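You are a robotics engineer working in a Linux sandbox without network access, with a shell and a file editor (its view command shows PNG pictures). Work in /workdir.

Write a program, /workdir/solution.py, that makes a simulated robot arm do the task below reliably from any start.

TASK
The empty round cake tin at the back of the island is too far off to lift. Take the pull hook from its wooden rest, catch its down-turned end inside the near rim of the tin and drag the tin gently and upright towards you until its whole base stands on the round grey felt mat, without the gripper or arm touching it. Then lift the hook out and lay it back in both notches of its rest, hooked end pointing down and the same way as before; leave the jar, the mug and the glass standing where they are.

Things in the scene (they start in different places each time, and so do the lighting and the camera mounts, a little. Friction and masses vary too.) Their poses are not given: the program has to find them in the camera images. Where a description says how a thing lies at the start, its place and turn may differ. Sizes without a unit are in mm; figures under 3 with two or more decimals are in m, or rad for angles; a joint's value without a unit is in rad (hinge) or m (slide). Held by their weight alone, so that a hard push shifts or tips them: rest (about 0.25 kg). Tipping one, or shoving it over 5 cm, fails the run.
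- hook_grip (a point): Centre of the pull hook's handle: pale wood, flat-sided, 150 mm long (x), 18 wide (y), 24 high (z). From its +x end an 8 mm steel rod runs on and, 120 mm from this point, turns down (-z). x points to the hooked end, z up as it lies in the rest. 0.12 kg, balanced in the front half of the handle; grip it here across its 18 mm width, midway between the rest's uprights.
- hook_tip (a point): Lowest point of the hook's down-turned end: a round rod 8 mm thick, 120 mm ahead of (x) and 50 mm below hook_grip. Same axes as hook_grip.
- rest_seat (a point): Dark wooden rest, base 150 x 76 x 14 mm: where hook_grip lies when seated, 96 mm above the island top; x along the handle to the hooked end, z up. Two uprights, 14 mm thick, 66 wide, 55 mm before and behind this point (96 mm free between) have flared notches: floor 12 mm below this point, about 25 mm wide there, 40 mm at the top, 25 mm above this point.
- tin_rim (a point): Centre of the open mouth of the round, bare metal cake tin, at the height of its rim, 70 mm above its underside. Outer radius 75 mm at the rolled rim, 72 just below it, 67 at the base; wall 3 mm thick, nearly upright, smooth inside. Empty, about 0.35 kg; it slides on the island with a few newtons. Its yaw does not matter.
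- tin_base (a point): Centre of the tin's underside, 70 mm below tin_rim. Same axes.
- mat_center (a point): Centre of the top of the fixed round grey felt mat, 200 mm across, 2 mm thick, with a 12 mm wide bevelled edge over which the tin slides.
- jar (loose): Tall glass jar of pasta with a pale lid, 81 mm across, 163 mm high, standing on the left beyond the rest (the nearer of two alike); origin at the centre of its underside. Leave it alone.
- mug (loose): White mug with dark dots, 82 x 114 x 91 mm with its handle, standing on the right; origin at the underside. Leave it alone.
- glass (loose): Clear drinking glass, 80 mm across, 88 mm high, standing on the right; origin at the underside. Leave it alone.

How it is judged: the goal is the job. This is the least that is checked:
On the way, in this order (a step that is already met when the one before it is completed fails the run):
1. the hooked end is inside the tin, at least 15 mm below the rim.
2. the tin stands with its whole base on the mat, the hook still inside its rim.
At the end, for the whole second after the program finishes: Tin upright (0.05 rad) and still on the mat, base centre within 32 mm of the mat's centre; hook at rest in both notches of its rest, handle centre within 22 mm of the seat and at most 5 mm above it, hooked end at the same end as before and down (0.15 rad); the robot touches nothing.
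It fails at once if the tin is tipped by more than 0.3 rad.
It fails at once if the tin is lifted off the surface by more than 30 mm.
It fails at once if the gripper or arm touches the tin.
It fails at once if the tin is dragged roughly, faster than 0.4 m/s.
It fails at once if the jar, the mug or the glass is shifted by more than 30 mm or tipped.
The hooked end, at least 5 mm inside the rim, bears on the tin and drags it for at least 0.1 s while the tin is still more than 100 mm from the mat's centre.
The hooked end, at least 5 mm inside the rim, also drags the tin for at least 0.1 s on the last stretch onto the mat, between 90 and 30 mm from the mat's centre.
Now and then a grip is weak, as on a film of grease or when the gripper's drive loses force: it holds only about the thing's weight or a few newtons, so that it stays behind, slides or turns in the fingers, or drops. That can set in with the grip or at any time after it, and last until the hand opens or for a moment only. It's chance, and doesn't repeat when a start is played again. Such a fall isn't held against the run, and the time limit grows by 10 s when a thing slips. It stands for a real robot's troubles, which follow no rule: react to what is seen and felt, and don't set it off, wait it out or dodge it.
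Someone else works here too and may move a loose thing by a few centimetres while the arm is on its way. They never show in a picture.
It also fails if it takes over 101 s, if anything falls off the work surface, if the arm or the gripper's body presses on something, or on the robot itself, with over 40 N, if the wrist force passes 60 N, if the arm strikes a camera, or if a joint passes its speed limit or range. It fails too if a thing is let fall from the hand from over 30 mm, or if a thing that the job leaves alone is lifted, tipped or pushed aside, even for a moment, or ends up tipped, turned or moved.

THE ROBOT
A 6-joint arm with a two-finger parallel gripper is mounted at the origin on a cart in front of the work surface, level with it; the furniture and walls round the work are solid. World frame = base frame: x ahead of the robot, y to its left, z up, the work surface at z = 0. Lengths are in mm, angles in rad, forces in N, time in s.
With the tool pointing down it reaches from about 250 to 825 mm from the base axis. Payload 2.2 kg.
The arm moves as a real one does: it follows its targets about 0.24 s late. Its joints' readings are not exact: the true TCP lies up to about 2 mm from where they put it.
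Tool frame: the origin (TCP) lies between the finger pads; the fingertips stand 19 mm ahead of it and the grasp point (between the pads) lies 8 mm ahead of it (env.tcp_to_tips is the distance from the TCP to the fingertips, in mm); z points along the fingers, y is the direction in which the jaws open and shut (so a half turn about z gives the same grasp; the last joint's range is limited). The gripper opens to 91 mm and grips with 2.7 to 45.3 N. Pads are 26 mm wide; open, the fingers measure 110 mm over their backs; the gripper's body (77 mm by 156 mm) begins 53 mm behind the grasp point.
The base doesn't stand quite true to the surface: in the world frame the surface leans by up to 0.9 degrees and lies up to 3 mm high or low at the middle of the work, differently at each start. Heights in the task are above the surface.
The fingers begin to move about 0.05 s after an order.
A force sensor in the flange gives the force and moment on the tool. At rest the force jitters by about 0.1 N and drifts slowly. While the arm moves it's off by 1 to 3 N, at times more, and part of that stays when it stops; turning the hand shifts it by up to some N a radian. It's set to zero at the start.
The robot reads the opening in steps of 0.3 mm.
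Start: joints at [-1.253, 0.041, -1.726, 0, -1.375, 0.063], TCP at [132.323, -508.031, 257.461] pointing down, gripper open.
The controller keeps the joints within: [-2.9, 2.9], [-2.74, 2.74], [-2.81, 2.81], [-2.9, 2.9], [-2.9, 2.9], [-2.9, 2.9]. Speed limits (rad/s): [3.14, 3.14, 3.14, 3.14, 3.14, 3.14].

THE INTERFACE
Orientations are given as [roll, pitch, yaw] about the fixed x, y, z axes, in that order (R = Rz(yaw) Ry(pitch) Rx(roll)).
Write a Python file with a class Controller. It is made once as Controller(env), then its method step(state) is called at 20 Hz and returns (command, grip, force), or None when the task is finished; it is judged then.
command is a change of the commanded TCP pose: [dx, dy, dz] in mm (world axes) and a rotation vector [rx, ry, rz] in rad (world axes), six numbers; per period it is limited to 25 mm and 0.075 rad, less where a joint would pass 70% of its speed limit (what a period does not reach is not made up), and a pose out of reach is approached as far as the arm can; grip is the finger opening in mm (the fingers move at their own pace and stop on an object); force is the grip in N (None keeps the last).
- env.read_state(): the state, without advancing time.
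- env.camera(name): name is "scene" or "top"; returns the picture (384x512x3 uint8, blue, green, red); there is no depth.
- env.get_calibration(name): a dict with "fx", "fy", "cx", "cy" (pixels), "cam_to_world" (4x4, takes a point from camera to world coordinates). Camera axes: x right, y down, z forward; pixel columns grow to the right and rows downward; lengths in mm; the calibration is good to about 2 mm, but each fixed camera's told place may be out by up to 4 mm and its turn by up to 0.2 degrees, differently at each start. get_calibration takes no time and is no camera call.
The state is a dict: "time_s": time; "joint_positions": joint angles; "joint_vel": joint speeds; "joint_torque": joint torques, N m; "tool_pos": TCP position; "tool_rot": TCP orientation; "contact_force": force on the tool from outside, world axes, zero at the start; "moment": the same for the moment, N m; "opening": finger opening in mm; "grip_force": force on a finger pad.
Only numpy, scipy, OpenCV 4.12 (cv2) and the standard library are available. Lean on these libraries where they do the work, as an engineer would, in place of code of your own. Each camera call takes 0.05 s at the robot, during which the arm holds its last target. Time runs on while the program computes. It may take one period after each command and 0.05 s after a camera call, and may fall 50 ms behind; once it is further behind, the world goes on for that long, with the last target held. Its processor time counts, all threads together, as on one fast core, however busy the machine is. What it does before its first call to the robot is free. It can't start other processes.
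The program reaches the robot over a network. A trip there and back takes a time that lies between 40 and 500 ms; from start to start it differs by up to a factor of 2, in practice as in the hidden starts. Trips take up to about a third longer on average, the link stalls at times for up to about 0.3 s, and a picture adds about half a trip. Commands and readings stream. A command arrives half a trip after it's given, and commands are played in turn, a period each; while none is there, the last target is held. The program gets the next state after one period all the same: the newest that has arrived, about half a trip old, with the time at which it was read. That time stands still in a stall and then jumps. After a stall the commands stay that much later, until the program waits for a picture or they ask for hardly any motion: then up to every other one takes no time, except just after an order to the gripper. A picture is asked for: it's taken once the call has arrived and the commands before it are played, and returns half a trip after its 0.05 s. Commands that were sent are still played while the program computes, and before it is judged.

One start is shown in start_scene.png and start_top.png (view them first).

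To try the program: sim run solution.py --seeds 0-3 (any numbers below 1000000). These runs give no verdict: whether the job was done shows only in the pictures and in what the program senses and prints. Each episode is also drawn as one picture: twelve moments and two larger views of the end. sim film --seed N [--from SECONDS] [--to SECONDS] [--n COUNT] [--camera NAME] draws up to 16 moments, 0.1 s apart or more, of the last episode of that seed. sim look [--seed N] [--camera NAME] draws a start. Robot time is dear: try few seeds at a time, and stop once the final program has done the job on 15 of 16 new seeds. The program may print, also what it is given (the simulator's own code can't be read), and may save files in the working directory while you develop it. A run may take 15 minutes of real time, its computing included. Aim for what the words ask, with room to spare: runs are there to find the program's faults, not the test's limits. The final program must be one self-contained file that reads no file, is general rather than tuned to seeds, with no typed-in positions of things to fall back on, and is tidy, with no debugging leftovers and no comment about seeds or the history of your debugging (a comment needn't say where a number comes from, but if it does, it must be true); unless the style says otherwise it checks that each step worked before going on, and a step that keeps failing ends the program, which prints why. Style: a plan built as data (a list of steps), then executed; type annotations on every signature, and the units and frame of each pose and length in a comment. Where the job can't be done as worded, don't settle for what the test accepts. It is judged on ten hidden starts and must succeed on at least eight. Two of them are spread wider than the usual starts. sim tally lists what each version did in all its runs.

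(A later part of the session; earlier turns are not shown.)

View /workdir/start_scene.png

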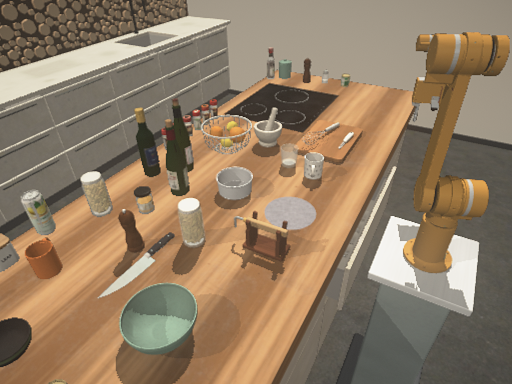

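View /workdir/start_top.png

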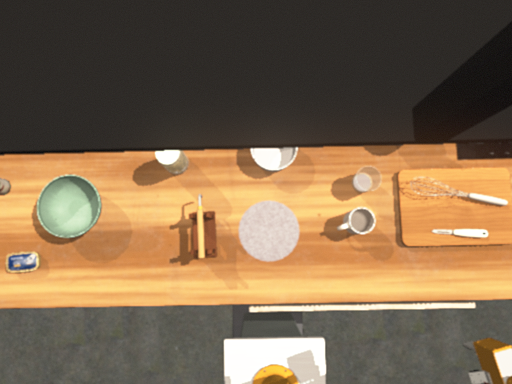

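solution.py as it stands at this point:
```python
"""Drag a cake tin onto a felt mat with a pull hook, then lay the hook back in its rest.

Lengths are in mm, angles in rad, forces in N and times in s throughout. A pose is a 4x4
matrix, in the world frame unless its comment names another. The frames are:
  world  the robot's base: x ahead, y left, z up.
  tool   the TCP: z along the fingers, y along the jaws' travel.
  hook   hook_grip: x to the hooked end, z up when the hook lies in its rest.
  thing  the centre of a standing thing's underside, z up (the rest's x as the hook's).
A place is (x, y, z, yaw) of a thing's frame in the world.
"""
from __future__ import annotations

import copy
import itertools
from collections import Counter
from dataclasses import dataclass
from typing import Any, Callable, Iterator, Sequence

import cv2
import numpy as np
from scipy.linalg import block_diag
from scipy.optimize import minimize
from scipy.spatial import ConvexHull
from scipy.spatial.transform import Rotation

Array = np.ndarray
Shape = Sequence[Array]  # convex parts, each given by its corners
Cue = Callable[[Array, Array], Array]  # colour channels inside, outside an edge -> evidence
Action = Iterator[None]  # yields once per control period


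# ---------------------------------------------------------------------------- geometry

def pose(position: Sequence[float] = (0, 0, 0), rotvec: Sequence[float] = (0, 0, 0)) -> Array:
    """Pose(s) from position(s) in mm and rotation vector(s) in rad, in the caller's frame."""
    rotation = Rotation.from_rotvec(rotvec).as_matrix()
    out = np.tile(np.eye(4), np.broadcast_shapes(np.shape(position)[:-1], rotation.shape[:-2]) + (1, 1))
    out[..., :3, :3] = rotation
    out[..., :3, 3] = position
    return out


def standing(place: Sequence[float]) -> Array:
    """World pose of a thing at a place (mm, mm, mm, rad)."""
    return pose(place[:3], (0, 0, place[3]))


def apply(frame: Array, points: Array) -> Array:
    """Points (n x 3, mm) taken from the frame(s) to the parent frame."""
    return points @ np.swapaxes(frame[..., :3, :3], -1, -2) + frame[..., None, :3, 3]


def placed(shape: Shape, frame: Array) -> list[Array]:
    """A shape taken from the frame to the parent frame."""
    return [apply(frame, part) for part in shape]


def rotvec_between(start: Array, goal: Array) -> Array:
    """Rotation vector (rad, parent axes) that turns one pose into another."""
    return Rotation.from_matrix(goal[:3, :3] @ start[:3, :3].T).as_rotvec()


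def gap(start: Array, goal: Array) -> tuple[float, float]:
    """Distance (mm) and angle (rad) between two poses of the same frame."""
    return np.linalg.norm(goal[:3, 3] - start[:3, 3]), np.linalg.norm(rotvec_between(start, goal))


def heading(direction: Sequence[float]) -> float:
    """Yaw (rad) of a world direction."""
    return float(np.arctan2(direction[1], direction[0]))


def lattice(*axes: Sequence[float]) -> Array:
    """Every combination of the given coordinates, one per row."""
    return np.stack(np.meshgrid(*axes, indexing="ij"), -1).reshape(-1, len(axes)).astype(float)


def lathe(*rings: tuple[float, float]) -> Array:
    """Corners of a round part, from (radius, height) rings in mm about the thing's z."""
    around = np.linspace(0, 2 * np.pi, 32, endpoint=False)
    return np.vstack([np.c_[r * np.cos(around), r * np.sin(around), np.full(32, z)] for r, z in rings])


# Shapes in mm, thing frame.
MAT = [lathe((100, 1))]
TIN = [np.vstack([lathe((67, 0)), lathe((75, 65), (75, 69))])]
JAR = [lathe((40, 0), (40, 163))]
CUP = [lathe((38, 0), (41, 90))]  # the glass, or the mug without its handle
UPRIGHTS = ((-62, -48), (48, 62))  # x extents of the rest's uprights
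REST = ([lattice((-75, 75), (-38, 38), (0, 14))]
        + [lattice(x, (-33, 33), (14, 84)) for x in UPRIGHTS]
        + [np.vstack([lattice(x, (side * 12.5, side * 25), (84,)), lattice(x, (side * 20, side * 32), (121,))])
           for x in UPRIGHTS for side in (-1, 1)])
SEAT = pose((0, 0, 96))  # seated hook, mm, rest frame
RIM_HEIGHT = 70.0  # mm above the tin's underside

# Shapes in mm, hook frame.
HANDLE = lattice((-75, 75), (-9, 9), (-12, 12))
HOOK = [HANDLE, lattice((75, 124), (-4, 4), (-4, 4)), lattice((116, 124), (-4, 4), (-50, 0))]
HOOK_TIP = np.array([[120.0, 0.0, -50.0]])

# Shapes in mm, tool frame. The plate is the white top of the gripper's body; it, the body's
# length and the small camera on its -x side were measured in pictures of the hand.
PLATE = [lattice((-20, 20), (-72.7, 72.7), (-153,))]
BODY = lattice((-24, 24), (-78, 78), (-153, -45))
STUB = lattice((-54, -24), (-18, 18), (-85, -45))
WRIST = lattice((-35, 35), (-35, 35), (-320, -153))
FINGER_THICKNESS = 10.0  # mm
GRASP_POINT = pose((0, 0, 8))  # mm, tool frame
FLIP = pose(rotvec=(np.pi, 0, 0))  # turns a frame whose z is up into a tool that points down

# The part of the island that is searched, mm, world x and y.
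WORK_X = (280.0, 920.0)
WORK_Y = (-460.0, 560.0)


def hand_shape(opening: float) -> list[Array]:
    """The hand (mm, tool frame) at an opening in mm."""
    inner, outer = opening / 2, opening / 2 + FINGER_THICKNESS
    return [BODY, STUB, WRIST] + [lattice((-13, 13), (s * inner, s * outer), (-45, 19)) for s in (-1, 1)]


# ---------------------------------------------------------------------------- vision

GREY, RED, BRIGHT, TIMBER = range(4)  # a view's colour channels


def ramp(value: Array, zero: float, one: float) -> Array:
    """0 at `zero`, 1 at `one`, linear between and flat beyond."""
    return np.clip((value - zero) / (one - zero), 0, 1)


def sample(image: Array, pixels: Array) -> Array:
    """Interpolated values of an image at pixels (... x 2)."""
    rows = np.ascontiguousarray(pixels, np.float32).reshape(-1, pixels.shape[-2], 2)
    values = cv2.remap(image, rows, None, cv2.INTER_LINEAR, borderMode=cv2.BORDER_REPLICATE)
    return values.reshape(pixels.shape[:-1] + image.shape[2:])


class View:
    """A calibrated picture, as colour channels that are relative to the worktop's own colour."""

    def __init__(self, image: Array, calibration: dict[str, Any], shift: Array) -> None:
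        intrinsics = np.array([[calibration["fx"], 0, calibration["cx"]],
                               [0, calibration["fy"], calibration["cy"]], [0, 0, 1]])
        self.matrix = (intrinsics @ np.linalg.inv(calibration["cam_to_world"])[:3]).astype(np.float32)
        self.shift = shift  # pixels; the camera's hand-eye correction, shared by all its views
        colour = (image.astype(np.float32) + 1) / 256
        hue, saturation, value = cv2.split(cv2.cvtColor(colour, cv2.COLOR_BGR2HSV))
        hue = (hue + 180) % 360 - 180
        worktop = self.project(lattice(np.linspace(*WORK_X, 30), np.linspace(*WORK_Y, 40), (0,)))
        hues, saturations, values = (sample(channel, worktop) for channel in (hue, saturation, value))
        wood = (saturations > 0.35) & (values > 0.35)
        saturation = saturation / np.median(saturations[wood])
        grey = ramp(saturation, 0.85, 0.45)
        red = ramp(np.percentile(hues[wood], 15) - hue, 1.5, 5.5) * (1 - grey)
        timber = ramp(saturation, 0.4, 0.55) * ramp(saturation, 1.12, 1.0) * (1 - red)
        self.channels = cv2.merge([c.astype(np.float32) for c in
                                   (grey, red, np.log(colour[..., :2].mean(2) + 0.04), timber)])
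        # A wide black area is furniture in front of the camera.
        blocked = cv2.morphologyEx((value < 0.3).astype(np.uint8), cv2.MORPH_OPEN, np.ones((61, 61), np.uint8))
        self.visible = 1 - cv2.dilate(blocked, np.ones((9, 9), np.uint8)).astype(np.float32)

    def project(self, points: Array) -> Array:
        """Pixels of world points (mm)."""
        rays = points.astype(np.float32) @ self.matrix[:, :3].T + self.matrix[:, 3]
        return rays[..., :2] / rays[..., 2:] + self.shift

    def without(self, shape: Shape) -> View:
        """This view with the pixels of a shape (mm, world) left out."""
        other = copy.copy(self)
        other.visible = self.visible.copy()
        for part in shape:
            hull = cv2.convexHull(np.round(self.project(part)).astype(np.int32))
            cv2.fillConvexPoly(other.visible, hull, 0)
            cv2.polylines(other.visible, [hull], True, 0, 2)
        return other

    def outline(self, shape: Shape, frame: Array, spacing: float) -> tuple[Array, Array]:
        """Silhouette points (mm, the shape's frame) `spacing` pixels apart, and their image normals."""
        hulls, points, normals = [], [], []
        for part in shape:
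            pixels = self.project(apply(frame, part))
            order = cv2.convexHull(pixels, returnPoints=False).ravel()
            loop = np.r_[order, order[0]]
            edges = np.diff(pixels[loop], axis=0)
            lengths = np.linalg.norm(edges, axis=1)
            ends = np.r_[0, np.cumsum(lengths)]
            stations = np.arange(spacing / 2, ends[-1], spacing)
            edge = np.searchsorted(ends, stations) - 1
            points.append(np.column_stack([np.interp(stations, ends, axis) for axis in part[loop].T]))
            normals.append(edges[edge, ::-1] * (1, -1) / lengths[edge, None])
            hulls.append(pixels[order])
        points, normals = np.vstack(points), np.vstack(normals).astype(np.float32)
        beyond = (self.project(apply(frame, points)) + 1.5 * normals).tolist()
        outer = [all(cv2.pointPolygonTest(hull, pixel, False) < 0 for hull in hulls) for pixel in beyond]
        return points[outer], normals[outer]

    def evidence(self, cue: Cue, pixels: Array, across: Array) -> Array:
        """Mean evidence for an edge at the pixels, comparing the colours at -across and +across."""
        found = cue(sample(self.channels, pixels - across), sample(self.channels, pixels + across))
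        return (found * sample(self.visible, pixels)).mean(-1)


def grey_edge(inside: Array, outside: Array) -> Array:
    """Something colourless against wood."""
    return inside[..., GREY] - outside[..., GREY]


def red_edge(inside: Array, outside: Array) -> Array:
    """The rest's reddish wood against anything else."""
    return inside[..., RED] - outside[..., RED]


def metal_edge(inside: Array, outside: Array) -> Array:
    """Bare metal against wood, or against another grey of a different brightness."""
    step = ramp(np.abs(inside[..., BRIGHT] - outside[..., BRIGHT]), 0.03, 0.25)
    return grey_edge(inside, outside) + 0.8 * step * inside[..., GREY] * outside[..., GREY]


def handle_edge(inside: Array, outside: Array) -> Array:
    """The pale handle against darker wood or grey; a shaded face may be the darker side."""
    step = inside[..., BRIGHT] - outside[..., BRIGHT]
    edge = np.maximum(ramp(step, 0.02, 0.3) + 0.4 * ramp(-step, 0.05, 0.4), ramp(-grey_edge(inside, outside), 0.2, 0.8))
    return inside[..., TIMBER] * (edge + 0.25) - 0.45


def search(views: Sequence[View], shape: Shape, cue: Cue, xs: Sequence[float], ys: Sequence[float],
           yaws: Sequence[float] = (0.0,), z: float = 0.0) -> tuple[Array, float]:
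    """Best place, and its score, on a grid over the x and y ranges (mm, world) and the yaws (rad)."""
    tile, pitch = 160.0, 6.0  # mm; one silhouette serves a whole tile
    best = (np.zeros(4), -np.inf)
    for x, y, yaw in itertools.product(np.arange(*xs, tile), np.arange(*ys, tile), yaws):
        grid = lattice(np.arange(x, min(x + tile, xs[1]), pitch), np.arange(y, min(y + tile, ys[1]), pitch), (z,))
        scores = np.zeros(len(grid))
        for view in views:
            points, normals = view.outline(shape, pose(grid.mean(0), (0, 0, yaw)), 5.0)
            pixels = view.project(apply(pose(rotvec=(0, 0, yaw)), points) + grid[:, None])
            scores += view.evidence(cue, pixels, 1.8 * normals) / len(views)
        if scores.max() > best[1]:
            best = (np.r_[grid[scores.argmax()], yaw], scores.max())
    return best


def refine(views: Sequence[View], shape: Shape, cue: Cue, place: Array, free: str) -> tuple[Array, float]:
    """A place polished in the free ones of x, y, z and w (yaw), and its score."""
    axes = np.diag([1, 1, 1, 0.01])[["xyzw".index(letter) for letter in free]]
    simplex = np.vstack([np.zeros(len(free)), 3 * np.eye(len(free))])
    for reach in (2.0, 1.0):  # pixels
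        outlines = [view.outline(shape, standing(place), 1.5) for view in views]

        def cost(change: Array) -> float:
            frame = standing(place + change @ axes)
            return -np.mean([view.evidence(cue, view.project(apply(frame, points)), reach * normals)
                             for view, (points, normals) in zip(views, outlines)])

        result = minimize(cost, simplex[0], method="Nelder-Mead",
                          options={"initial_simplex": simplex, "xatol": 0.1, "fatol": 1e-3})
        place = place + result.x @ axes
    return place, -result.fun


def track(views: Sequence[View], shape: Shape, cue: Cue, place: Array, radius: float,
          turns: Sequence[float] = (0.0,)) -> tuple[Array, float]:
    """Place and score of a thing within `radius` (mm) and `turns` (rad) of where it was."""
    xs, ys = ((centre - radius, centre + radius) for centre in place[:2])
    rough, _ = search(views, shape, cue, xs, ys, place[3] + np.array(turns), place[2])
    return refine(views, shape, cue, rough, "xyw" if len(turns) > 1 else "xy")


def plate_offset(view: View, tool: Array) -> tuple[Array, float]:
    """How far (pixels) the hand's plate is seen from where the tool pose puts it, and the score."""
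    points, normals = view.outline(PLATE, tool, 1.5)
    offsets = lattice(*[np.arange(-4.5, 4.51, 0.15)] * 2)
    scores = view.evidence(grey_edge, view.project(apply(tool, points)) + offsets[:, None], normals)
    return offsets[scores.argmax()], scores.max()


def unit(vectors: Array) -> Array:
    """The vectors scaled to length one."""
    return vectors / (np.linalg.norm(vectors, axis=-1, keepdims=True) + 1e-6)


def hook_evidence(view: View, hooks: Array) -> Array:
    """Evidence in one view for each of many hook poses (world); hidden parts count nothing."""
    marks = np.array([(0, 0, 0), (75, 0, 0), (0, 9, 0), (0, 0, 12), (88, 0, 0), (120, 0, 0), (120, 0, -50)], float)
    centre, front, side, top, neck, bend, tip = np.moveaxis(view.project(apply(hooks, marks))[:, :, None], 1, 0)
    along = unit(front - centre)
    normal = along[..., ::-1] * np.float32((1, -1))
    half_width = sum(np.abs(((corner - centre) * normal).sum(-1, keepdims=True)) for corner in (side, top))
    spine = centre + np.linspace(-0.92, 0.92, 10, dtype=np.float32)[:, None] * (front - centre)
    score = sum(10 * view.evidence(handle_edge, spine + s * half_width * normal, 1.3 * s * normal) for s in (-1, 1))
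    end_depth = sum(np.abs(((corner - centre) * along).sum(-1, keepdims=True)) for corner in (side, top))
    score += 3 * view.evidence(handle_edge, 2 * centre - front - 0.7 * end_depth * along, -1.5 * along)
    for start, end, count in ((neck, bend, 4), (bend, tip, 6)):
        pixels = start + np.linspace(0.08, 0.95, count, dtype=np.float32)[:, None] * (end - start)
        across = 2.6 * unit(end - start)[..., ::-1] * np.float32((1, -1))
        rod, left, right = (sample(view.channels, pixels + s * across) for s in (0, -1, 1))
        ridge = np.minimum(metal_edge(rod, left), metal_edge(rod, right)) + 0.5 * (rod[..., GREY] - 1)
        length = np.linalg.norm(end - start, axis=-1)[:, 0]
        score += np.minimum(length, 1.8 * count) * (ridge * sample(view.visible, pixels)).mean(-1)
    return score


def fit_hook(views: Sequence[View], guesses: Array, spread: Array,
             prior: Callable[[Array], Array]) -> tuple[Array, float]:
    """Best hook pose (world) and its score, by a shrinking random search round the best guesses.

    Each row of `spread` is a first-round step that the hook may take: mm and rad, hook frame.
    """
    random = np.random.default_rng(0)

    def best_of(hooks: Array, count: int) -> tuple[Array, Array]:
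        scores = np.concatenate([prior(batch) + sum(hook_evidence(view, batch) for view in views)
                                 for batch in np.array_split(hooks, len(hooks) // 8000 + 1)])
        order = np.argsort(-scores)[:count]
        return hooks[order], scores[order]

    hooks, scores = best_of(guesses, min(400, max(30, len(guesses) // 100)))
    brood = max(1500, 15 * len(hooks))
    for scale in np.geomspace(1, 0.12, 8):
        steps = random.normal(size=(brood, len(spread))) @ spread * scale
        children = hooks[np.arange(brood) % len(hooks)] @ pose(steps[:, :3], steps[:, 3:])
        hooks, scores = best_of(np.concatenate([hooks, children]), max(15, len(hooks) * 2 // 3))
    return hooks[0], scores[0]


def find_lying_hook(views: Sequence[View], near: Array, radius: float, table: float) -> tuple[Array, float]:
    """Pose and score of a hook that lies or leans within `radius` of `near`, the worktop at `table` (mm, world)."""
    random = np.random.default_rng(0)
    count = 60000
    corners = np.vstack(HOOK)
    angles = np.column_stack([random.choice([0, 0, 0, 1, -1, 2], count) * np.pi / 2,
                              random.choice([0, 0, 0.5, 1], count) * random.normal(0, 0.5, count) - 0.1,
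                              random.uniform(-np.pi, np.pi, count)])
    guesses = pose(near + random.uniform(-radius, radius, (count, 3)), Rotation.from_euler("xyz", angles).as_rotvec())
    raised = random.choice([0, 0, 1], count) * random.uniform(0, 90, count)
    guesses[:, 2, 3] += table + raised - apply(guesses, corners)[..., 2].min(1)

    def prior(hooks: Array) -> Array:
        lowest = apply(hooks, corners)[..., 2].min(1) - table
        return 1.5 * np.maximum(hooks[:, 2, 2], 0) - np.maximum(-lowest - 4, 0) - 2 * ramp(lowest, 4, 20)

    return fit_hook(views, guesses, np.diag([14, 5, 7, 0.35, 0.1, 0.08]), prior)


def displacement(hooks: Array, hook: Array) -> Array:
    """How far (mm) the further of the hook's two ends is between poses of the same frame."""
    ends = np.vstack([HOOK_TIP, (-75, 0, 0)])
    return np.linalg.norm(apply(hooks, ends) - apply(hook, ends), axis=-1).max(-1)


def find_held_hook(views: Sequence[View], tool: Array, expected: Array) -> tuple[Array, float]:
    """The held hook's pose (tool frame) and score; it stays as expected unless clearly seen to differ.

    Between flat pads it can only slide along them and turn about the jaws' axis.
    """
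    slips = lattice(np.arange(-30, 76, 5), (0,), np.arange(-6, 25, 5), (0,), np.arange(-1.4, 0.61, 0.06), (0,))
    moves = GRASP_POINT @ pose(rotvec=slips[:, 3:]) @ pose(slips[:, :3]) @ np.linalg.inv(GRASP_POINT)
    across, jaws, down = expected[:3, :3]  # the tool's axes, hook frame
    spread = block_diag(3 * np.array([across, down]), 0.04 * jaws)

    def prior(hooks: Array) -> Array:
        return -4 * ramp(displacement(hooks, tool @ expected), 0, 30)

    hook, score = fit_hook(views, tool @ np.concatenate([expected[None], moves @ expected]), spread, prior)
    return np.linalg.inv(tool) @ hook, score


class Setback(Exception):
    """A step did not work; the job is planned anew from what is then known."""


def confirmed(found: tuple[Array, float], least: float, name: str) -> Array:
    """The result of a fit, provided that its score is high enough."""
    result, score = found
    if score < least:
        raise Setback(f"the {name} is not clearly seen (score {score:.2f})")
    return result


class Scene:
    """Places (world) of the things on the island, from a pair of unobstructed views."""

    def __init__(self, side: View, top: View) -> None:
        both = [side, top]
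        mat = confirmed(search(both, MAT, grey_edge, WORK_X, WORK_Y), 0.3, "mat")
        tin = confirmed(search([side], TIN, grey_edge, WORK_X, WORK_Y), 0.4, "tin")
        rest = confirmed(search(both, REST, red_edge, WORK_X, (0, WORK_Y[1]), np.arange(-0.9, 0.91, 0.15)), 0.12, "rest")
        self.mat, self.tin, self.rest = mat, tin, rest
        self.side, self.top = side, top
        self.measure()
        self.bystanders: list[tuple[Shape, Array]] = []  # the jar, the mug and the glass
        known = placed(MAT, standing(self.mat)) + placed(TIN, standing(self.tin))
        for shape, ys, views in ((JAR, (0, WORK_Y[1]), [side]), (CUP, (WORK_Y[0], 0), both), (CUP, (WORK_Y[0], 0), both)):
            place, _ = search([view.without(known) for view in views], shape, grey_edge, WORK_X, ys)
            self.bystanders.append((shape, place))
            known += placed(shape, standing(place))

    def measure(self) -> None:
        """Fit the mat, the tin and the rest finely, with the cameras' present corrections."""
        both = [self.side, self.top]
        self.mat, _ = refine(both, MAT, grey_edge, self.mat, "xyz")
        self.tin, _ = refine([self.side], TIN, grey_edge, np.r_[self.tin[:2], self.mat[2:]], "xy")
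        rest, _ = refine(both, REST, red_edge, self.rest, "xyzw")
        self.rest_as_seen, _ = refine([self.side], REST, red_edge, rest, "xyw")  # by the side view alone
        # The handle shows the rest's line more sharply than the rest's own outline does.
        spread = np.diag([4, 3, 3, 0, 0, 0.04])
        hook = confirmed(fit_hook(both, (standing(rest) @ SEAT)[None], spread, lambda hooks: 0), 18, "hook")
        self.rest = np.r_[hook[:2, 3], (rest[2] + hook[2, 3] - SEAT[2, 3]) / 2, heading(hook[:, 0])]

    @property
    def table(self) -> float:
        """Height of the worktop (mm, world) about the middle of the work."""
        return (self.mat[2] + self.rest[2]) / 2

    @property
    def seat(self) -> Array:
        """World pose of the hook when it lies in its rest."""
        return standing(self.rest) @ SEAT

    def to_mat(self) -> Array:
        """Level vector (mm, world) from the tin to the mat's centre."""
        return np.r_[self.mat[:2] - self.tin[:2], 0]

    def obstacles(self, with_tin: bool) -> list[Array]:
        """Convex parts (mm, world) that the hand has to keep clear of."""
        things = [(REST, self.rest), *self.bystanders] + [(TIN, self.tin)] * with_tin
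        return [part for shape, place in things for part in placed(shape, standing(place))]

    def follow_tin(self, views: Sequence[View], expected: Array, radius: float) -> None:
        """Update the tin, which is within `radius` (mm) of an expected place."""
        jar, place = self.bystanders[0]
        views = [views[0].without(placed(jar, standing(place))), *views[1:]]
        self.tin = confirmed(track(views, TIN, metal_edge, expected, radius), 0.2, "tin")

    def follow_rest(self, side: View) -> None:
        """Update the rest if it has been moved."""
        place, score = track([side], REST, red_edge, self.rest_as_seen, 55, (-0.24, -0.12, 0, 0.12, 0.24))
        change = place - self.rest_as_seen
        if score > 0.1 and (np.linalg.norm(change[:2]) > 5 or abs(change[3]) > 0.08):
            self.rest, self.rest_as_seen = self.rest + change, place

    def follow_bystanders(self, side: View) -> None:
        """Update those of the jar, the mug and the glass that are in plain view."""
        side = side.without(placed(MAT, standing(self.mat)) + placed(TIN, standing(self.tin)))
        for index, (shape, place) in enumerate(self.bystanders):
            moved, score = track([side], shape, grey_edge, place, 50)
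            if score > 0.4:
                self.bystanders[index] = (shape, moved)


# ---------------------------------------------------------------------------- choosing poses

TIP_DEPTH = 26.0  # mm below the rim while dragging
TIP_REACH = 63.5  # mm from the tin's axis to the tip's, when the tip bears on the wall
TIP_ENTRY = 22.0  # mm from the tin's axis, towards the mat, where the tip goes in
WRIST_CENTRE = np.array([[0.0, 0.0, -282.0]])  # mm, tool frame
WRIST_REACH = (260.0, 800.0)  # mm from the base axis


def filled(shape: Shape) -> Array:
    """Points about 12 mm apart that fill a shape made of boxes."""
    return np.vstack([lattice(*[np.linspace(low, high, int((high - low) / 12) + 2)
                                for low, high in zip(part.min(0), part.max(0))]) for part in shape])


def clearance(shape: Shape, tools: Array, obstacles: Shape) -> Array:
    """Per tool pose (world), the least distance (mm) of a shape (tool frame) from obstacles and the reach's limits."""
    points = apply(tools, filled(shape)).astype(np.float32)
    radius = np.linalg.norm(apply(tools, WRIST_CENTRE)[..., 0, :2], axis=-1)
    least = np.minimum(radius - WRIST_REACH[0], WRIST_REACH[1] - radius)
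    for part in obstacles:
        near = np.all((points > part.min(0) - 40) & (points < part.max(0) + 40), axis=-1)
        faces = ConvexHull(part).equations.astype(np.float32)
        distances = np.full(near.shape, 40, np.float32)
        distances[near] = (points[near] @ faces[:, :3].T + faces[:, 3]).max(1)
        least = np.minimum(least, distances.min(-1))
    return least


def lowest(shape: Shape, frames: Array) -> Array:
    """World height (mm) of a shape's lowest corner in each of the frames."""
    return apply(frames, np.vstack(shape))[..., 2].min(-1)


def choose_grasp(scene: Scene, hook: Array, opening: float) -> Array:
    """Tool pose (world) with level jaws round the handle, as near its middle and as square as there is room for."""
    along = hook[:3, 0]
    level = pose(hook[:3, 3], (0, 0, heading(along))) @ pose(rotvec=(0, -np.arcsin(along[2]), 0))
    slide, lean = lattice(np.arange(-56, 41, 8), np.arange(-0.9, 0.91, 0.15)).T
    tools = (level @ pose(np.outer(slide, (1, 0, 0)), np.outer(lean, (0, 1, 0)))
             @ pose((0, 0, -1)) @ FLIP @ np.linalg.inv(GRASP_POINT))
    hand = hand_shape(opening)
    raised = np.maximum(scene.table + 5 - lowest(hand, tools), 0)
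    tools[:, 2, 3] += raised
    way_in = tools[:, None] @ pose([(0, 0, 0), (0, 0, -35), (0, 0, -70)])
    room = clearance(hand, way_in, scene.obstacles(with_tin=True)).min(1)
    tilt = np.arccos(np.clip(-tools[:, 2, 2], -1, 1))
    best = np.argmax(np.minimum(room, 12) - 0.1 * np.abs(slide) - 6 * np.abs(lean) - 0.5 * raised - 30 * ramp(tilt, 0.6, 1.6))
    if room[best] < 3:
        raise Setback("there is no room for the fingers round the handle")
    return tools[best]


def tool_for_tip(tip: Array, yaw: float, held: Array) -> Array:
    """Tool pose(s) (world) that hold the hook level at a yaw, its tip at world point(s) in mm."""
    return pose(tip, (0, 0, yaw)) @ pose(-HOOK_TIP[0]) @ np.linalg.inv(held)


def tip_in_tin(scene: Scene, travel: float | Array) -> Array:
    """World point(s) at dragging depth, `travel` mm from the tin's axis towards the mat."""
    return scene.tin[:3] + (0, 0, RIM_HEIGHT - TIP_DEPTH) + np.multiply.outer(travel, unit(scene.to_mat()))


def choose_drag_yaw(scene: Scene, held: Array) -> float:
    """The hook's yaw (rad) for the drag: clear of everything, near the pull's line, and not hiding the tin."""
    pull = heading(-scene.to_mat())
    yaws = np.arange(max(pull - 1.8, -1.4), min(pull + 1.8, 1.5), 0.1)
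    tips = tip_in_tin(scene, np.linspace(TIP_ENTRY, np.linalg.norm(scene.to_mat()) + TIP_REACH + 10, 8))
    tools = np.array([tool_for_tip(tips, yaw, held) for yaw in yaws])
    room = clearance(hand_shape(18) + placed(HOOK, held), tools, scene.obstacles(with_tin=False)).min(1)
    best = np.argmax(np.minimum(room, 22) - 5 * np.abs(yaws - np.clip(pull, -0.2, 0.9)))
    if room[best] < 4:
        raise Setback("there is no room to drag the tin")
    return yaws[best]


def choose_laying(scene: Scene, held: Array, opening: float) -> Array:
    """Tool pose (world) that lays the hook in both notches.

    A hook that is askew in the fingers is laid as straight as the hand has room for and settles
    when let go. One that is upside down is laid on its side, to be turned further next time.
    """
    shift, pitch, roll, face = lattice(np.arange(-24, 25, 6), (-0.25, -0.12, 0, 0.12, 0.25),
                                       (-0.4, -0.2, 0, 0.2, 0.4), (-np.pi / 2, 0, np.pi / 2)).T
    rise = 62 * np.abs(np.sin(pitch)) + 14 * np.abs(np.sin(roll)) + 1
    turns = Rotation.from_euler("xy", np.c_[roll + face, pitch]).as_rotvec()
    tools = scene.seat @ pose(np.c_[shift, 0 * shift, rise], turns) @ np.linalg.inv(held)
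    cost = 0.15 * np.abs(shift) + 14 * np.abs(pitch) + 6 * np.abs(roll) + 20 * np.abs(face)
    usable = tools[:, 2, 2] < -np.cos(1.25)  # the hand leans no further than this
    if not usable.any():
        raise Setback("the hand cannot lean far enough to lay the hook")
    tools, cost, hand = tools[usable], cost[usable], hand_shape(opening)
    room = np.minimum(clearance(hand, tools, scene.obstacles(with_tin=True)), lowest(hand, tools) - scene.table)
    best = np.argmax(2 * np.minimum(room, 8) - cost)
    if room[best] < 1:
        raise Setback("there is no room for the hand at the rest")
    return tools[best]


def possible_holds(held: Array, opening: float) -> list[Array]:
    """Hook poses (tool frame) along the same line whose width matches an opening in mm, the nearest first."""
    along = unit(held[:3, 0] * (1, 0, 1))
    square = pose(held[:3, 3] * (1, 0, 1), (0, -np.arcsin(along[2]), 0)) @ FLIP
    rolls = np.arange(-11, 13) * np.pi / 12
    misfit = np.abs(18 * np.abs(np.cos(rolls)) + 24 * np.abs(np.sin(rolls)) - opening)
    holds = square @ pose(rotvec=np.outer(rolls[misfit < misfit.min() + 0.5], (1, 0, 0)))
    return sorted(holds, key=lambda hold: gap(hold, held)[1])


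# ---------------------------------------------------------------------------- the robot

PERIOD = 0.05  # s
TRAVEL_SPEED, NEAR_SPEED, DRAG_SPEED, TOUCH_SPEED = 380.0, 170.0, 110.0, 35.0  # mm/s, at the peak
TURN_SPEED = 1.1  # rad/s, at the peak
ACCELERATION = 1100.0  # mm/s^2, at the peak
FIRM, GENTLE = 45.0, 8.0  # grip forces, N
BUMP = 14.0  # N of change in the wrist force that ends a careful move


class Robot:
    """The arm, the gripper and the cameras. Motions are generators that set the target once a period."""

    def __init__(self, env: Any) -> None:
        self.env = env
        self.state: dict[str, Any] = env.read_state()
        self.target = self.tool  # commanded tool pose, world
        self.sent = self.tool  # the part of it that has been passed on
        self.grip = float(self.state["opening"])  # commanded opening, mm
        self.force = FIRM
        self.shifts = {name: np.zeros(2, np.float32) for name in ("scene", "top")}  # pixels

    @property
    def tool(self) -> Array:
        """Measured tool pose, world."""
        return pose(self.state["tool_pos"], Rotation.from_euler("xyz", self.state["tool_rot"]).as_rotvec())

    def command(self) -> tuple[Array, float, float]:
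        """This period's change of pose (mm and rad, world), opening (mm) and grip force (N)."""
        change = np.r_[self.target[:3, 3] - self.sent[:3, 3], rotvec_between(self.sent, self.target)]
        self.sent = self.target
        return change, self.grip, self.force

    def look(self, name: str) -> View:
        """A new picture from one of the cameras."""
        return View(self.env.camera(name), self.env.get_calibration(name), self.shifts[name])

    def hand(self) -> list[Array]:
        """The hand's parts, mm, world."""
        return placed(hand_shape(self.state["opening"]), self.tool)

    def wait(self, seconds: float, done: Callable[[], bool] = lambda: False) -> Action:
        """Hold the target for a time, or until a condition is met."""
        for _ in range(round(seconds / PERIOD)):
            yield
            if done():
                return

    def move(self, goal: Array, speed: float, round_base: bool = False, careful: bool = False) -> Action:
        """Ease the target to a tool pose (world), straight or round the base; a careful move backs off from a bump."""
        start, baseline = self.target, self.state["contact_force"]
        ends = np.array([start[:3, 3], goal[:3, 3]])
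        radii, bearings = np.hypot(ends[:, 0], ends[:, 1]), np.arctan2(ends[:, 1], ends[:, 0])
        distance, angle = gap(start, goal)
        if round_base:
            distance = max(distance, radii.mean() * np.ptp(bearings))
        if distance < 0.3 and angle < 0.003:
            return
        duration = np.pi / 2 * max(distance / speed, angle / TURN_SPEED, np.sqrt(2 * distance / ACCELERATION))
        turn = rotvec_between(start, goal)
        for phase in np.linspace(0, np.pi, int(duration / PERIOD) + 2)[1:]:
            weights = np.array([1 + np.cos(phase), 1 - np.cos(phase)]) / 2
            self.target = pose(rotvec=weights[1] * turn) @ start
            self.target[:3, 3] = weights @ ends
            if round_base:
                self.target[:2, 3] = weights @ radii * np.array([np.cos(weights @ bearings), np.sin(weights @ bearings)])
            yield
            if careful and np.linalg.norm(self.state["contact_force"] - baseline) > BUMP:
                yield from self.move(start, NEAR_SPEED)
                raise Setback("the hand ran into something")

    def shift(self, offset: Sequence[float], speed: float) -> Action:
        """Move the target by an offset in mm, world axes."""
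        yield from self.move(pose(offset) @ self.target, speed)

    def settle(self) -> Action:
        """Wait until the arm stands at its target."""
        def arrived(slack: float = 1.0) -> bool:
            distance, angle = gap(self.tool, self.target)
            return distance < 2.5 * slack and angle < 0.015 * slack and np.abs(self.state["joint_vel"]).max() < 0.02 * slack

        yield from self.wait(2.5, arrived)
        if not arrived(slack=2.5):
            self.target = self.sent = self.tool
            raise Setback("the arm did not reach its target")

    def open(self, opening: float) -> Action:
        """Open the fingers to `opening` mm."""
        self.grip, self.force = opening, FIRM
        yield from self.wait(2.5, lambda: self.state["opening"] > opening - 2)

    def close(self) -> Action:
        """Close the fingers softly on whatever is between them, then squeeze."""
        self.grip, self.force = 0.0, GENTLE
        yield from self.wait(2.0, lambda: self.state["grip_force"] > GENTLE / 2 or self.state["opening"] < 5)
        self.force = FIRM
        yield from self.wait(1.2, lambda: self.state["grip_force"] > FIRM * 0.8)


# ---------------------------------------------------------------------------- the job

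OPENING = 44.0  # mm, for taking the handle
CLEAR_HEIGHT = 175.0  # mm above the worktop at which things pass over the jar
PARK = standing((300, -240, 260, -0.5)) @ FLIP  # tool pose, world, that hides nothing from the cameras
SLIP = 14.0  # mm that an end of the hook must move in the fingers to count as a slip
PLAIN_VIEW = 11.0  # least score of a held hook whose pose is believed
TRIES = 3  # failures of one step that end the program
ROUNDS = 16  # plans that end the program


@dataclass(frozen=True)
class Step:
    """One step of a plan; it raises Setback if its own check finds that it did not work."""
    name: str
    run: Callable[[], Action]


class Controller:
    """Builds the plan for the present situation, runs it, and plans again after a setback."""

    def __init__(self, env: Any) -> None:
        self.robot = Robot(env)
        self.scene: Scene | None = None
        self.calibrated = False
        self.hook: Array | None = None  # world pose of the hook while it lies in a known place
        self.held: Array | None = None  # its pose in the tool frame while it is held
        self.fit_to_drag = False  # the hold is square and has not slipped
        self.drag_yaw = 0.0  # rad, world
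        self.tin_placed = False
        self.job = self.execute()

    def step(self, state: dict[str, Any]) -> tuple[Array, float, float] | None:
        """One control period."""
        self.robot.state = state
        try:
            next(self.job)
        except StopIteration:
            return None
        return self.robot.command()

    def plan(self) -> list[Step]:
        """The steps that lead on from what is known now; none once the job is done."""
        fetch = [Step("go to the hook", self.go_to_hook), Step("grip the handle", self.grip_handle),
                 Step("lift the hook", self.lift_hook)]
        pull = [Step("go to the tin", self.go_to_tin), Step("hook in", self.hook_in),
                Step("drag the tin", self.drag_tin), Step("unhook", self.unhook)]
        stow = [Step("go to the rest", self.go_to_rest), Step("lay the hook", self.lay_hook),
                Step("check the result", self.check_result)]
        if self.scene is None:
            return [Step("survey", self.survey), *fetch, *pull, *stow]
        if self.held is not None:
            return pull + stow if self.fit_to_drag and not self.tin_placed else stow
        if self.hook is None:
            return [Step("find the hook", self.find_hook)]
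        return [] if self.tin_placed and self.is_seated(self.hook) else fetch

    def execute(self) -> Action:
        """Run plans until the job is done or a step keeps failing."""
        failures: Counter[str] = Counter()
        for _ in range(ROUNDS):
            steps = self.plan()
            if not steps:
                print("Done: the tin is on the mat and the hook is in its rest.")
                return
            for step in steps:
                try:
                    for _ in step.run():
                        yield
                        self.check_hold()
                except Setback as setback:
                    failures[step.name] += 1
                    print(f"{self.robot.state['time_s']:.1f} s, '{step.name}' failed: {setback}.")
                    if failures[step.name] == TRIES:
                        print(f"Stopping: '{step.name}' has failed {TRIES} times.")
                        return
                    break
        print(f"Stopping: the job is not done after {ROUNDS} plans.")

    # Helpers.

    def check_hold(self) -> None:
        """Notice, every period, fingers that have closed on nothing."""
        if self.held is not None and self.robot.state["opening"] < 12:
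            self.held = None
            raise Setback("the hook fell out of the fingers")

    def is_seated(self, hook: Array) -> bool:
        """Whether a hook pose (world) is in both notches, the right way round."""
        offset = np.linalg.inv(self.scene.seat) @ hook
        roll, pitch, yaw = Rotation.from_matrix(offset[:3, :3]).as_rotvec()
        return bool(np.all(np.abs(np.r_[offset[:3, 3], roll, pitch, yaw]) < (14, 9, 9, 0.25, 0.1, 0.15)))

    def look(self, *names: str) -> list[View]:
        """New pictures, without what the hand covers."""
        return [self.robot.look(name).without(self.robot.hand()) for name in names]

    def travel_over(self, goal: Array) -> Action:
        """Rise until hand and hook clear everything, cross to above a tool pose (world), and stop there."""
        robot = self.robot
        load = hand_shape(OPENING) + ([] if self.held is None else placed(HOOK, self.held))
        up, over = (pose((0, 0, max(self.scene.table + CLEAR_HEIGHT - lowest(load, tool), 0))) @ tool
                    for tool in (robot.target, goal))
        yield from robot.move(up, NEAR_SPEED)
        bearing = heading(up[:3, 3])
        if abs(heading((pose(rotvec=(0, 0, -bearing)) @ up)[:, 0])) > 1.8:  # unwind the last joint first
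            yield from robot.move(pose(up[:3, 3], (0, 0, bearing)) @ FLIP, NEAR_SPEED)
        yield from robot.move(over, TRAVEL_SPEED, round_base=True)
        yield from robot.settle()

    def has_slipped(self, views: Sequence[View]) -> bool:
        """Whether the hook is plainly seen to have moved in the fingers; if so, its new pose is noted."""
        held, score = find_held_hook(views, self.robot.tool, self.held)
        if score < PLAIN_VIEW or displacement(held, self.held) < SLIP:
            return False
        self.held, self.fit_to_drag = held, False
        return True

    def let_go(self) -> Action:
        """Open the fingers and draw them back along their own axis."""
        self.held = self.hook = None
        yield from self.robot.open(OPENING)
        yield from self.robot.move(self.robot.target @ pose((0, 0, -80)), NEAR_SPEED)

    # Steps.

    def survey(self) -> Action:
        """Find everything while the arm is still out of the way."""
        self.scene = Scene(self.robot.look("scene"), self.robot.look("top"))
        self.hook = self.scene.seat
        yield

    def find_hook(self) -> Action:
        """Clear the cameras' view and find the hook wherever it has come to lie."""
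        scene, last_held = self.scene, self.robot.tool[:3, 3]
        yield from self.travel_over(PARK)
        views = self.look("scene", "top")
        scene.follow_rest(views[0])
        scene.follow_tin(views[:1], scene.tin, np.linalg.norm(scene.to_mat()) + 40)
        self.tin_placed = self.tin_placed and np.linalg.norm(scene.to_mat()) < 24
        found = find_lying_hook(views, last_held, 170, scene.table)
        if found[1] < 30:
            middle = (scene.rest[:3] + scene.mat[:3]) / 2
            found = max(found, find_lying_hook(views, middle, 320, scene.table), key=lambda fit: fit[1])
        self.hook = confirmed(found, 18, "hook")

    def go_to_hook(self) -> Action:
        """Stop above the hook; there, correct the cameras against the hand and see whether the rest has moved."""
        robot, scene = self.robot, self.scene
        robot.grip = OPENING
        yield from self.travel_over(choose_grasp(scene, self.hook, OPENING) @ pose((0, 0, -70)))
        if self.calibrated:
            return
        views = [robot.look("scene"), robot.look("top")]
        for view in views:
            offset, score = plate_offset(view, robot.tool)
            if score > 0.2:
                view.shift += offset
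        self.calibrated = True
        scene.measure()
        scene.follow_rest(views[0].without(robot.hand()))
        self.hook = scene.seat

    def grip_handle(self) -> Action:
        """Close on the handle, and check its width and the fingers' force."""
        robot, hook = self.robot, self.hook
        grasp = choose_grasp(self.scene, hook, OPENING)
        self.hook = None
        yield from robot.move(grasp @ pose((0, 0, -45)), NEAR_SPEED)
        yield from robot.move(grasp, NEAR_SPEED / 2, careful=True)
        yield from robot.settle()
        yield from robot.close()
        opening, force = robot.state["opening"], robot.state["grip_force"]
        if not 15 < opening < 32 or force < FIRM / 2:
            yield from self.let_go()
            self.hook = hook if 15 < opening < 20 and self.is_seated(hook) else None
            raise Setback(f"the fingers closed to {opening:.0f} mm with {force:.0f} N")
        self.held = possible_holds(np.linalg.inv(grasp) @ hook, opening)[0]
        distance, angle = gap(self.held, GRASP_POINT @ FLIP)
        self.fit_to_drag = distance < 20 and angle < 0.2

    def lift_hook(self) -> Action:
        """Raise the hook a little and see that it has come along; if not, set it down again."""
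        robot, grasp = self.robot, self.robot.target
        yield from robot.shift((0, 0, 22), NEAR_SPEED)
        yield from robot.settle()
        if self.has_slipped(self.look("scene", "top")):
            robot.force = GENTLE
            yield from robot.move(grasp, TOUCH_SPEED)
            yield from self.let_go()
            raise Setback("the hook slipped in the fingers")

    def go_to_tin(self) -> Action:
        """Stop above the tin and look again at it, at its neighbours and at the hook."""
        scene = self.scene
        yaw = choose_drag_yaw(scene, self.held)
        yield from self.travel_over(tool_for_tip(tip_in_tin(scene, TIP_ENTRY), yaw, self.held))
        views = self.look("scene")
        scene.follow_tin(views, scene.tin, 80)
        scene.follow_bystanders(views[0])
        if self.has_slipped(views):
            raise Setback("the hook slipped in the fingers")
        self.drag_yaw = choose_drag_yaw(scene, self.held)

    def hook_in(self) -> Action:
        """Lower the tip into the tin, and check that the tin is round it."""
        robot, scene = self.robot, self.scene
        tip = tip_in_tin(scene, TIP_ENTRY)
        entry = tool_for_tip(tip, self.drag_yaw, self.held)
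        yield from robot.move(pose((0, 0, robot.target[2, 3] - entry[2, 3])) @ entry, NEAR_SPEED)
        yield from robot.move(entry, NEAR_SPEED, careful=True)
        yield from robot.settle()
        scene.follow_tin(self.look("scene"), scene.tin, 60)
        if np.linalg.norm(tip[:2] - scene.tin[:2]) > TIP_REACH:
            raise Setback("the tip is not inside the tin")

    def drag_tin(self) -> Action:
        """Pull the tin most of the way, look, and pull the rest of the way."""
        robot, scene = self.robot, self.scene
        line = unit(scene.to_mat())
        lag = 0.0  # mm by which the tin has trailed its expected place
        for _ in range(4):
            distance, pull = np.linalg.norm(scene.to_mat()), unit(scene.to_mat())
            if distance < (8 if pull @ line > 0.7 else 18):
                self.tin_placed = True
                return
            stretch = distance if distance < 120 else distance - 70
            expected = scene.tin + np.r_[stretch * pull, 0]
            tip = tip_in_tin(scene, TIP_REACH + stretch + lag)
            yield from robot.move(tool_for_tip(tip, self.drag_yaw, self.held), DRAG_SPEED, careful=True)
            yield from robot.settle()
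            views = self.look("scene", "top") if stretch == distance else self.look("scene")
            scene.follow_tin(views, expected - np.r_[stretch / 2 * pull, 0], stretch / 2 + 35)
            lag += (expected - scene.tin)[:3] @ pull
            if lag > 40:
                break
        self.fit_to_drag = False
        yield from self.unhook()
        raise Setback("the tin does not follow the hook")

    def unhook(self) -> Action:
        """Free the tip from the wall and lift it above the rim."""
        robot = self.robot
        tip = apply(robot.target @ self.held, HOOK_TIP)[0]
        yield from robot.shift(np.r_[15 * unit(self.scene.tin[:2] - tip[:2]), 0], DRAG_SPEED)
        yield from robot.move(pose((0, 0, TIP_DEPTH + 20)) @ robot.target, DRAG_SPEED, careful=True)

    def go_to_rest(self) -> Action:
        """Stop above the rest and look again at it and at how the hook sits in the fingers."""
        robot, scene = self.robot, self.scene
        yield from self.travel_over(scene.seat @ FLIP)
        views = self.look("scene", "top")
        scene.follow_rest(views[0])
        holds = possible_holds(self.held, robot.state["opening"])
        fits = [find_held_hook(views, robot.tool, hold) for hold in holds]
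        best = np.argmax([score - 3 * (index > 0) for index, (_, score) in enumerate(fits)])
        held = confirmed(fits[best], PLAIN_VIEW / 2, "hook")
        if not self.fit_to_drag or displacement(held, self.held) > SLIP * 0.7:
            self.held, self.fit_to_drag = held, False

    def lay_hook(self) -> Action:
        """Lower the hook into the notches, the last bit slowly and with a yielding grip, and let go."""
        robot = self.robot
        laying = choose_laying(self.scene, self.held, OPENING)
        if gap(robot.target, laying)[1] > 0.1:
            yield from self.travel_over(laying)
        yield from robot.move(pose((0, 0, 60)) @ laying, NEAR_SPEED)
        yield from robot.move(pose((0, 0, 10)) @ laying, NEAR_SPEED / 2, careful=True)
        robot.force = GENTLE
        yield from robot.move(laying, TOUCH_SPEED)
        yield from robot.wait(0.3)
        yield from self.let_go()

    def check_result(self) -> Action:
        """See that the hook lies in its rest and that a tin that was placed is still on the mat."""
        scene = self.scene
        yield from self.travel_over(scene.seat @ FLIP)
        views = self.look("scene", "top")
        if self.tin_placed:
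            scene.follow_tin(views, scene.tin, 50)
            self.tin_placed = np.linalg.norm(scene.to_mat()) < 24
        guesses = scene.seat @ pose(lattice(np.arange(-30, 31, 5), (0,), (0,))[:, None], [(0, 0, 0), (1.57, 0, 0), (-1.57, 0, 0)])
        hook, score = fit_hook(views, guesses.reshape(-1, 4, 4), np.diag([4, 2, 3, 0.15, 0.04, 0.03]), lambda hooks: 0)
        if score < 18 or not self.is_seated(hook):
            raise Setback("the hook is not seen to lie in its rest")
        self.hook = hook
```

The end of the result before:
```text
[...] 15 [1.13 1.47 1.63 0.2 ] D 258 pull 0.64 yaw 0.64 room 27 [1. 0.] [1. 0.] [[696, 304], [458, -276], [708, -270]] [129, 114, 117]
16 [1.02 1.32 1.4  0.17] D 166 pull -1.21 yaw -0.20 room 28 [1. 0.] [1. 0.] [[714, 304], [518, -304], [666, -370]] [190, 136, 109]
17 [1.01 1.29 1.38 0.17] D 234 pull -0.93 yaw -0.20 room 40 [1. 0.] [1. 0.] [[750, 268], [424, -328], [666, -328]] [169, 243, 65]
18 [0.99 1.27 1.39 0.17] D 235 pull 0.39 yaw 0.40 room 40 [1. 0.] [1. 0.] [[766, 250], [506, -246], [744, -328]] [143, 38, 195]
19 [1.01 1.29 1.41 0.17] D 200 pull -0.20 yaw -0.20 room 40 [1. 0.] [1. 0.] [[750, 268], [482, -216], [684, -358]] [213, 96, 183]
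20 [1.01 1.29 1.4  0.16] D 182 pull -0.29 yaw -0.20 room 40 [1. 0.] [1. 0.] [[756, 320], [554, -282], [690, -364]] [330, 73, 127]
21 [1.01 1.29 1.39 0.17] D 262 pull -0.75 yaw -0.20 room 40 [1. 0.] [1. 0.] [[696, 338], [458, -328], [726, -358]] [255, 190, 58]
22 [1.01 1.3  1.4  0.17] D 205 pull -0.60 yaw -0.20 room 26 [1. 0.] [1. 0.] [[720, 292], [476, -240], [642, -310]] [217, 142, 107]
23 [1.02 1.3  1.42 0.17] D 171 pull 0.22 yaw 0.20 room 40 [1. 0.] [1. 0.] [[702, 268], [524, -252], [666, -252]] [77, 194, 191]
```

```bash
cd /workdir; python3 - <<'E'
s=open('part2.py').read()
s=s.replace("            known += placed(shape, standing(place))\n","            known += placed([lathe((62, 0), (62, 90))], standing(place))  # wide enough to cover a mug's handle\n")
open('part2.py','w').write(s)
E
cat > devpatch.py <<'E'

import pickle, time as _t
np.set_printoptions(precision=2, suppress=True, linewidth=200)
_Base = Controller
def _desc(A, B):
    D = np.linalg.inv(A) @ B
    return np.r_[D[:3, 3], Rotation.from_matrix(D[:3, :3]).as_rotvec()]
_conf = confirmed
def confirmed(found, least, name):
    print('      ', name, round(float(found[1]), 2), found[0] if found[0].ndim == 1 else _desc(np.eye(4), found[0]))
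    return _conf(found, least, name)
_fh = find_held_hook
def find_held_hook(v, t, e):
    r = _fh(v, t, e); print('       held', _desc(e, r[0]), round(r[1], 1)); return r
_po = plate_offset
def plate_offset(v, t):
    r = _po(v, t); print('       plate', r[0], round(r[1], 2)); return r
class _Env:
    def __init__(s, e, c): s.e, s.c = e, c
    def __getattr__(s, k): return getattr(s.e, k)
    def camera(s, n):
        im = s.e.camera(n); s.c.pics.append((s.c.cur, n, im, s.e.get_calibration(n), s.c.robot.state, s.c.robot.shifts[n].copy())); return im
class Controller(_Base):
    def __init__(s, env):
        s.pics, s.log, s.cur, s.t0, s.fired = [], [], '', 0, None
        super().__init__(_Env(env, s))
    def plan(s):
        def wrap(st):
            def run():
                s.cur, s.t0 = st.name, len(s.log)
                print(f"{s.robot.state['time_s']:.1f} {st.name}")
                yield from st.run()
            return Step(st.name, run)
        return [wrap(x) for x in super().plan()]
    def step(s, st):
        r = super().step(st)
        s.log.append((s.cur, st, s.robot.target))
        if r is None:
            print('final tin-mat', s.scene.to_mat(), 'hook', None if s.hook is None else _desc(s.scene.seat, s.hook))
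            pickle.dump((s.log, s.pics), open(f'/workdir/log/d{_t.time_ns()}.pkl', 'wb'))
            return r
        if FAULT:
            name, tick, kind, ticks = FAULT
            if s.fired is None and s.cur == name and len(s.log) - s.t0 >= tick:
                s.fired = len(s.log); print('   FAULT', st['time_s'])
            if s.fired is not None and len(s.log) - s.fired < ticks and r[1] == 0:
                w = st['opening'] if len(s.log) == s.fired else s.w; s.w = w
                return r[0], (w + kind if kind else 0), (r[2] if kind else 2.7)
        return r
E
cat > mk.sh <<'E'
cat part1.py part2.py > solution.py; cat solution.py devpatch.py > dev.py; echo "FAULT=${1:-None}" >> dev.py
E
sh mk.sh; sim run dev.py --seeds 8,13 || sim run dev.py --seeds 8
```

```text
seed 8: ran (81.42 s, 6.19 s of it while the program computed)
  peaks (forces smoothed over 0.04 s; joint_speed as a share of its limit): {'wrist_N': 10.34, 'joint_speed': 0.3}; upsets: ['tin was moved 16 mm at 45.8 s']
  printed:
    0.0 survey
           mat 0.88 [606. 116.   0.   0.]
           tin 0.99 [796. -50.   0.   0.]
           rest 0.65 [430.   178.     0.    -0.15]
           hook 32.41 [428.71 181.32  99.85   0.     0.    -0.22]
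    2.1 go to the hook
           plate [-0.75 -0.3 ] 0.67
           plate [-0.15  0.45] 0.44
           hook 33.61 [428.31 180.88  99.7    0.     0.    -0.23]
    6.6 grip the handle
    11.3 lift the hook
    12.5 s, 'lift the hook' failed: the hook fell out of the fingers.
    12.5 find the hook
           tin 0.97 [792.91 -47.31   1.15   0.  ]
           hook 37.55 [424.15 182.53 102.11  -0.38   0.05  -0.2 ]
    15.8 go to the hook
    20.8 grip the handle
    24.0 lift the hook
           held [ 1.89  0.   -0.68 -0.   -0.    0.  ] 23.1
    25.0 go to the tin
    26.4 s, 'go to the tin' failed: the hook fell out of the fingers.
    26.4 find the hook
           tin 0.97 [792.96 -47.17   1.15   0.  ]
           hook 36.39 [422.79 183.55 102.16  -0.39   0.06  -0.21]
    29.7 go to the hook
    34.5 grip the handle
    37.9 lift the hook
           held [ 2.72  0.   -2.53  0.   -0.01 -0.  ] 22.7
    39.0 go to the tin
           tin 0.91 [792.55 -46.47   1.15   0.  ]
           held [-1.05  0.   -0.9   0.   -0.04 -0.  ] 5.0
    43.6 hook in
           tin 0.43 [799.87 -32.99   1.15   0.  ]
    46.5 drag the tin
           tin 0.18 [609.02 121.27   1.15   0.  ]
    50.7 s, 'drag the tin' failed: the tin is not clearly seen (score 0.18).
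    50.7 go to the tin
           tin 0.32 [712.44   8.05   1.15   0.  ]
           held [ 7.84  0.   -1.23 -0.    0.04 -0.  ] 2.3
    54.5 hook in
           tin 0.53 [662.12  67.3    1.15   0.  ]
    58.2 drag the tin
           tin 0.29 [615.68 100.53   1.15   0.  ]
           tin 0.36 [582.5  129.69   1.15   0.  ]
           tin 0.35 [606.04 129.08   1.15   0.  ]
    67.8 unhook
    69.7 go to the rest
           held [ 2.24  0.   -3.9   0.    0.02 -0.  ] 20.4
           held [-2.65  0.   -3.78 -0.   -0.08 -0.  ] 6.8
           hook 20.4 [ 2.24 -0.   10.9   3.14  0.    0.04]
    72.7 lay the hook
    77.9 check the result
           tin 0.52 [599.46 137.41   1.15   0.  ]
    Done: the tin is on the mat and the hook is in its rest.
    final tin-mat [  7.9  -20.87   0.  ] hook [ 5.44  0.49 -1.21 -0.17  0.02 -0.01]
seed 13: stopped at 101.01 s: out of time (101.01 s, 6.8 s of it while the program computed)
  peaks (forces smoothed over 0.04 s; joint_speed as a share of its limit): {'wrist_N': 1.81, 'joint_speed': 0.52}; upsets: ['tin was moved 32 mm at 15.8 s']
  printed:
    0.0 survey
           mat 0.84 [654.  26.   0.   0.]
           tin 0.9 [ 744. -216.    0.    0.]
           rest 0.74 [452.   226.     0.    -0.15]
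           hook 44.09 [450.26 226.65 101.16   0.     0.    -0.18]
    1.9 go to the hook
           plate [1.05 0.6 ] 0.61
           plate [-0.6 -0.3] 0.48
           hook 47.05 [454.82 224.87 100.29   0.     0.    -0.18]
    6.5 grip the handle
    10.7 lift the hook
           held [-1.51 -0.    0.08 -0.   -0.01  0.  ] 25.0
    11.7 go to the tin
           tin 0.91 [ 737.68 -249.56    1.81    0.  ]
           held [-0.75 -0.    0.28  0.   -0.   -0.  ] 15.7
    16.3 hook in
           tin 0.67 [ 737.88 -250.42    1.81    0.  ]
    19.2 drag the tin
           tin 0.4 [679.49 -33.31   1.81   0.  ]
           tin 0.34 [646.03   6.65   1.81   0.  ]
           tin 0.32 [653.35  47.53   1.81   0.  ]
           tin 0.45 [654.5   45.33   1.81   0.  ]
    33.0 s, 'drag the tin' failed: the tin does not follow the hook.
    33.0 go to the rest
           held [-1.52 -0.   -1.64 -0.    0.01 -0.  ] 23.4
           held [-2.74  0.    0.41 -0.   -0.01  0.  ] 12.7
           hook 23.4 [-1.52  0.    8.64  3.14  0.    0.01]
    35.6 lay the hook
    40.6 check the result
    41.5 go to the hook
    43.5 grip the handle
    46.6 lift the hook
           held [ 0.42 -0.    0.08 -0.    0.02  0.  ] 25.8
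    47.6 go to the tin
           tin 0.68 [657.26  42.61   1.81   0.  ]
           held [-2.33 -0.   -2.25 -0.   -0.    0.  ] 15.9
    51.9 hook in
           tin 0.71 [664.67  31.67   1.81   0.  ]
    54.6 drag the tin
           tin 0.51 [651.73  37.3    1.81   0.  ]
    56.5 unhook
    58.2 go to the rest
           held [-0.56 -0.    1.86  0.    0.06  0.  ] 22.7
           held [-1.62  0.   -2.3   0.   -0.07  0.  ] 13.2
           hook 22.7 [-0.56  0.    5.14  3.14  0.    0.09]
    61.4 lay the hook
    66.4 check the result
           tin 0.34 [637.39  48.05   1.81   0.  ]
    67.2 go to the hook
    69.3 grip the handle
    72.3 lift the hook
           held [-2.03 -0.    2.15  0.    0.02  0.  ] 26.9
    73.3 go to the tin
           tin 0.75 [657.35  24.05   1.81   0.  ]
           held [-0.32 -0.    3.48  0.    0.06 -0.  ] 15.6
    77.7 hook in
           tin 0.49 [653.38  29.79   1.81   0.  ]
    81.8 drag the tin
    81.8 unhook
    83.2 go to the rest
           held [-1.67 -0.    1.32  0.    0.06  0.  ] 22.9
           held [-2.06  0.   -1.42 -0.   -0.06 -0.  ] 12.8
           hook 22.91 [-1.67  0.    5.68  3.14 -0.    0.09]
    85.7 lay the hook
    90.6 check the result
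           tin 0.34 [647.27  49.74   1.81   0.  ]
    91.5 go to the hook
    93.5 grip the handle
    98.9 s, 'grip the handle' failed: the fingers closed to 18 mm with 8 N.
    98.9 go to the hook
    100.0 grip the handle
seed 8 drawn, picture: /workdir/pics/film_31_8.png
seed 13 drawn, picture: /workdir/pics/film_31_13.png
2 run
```

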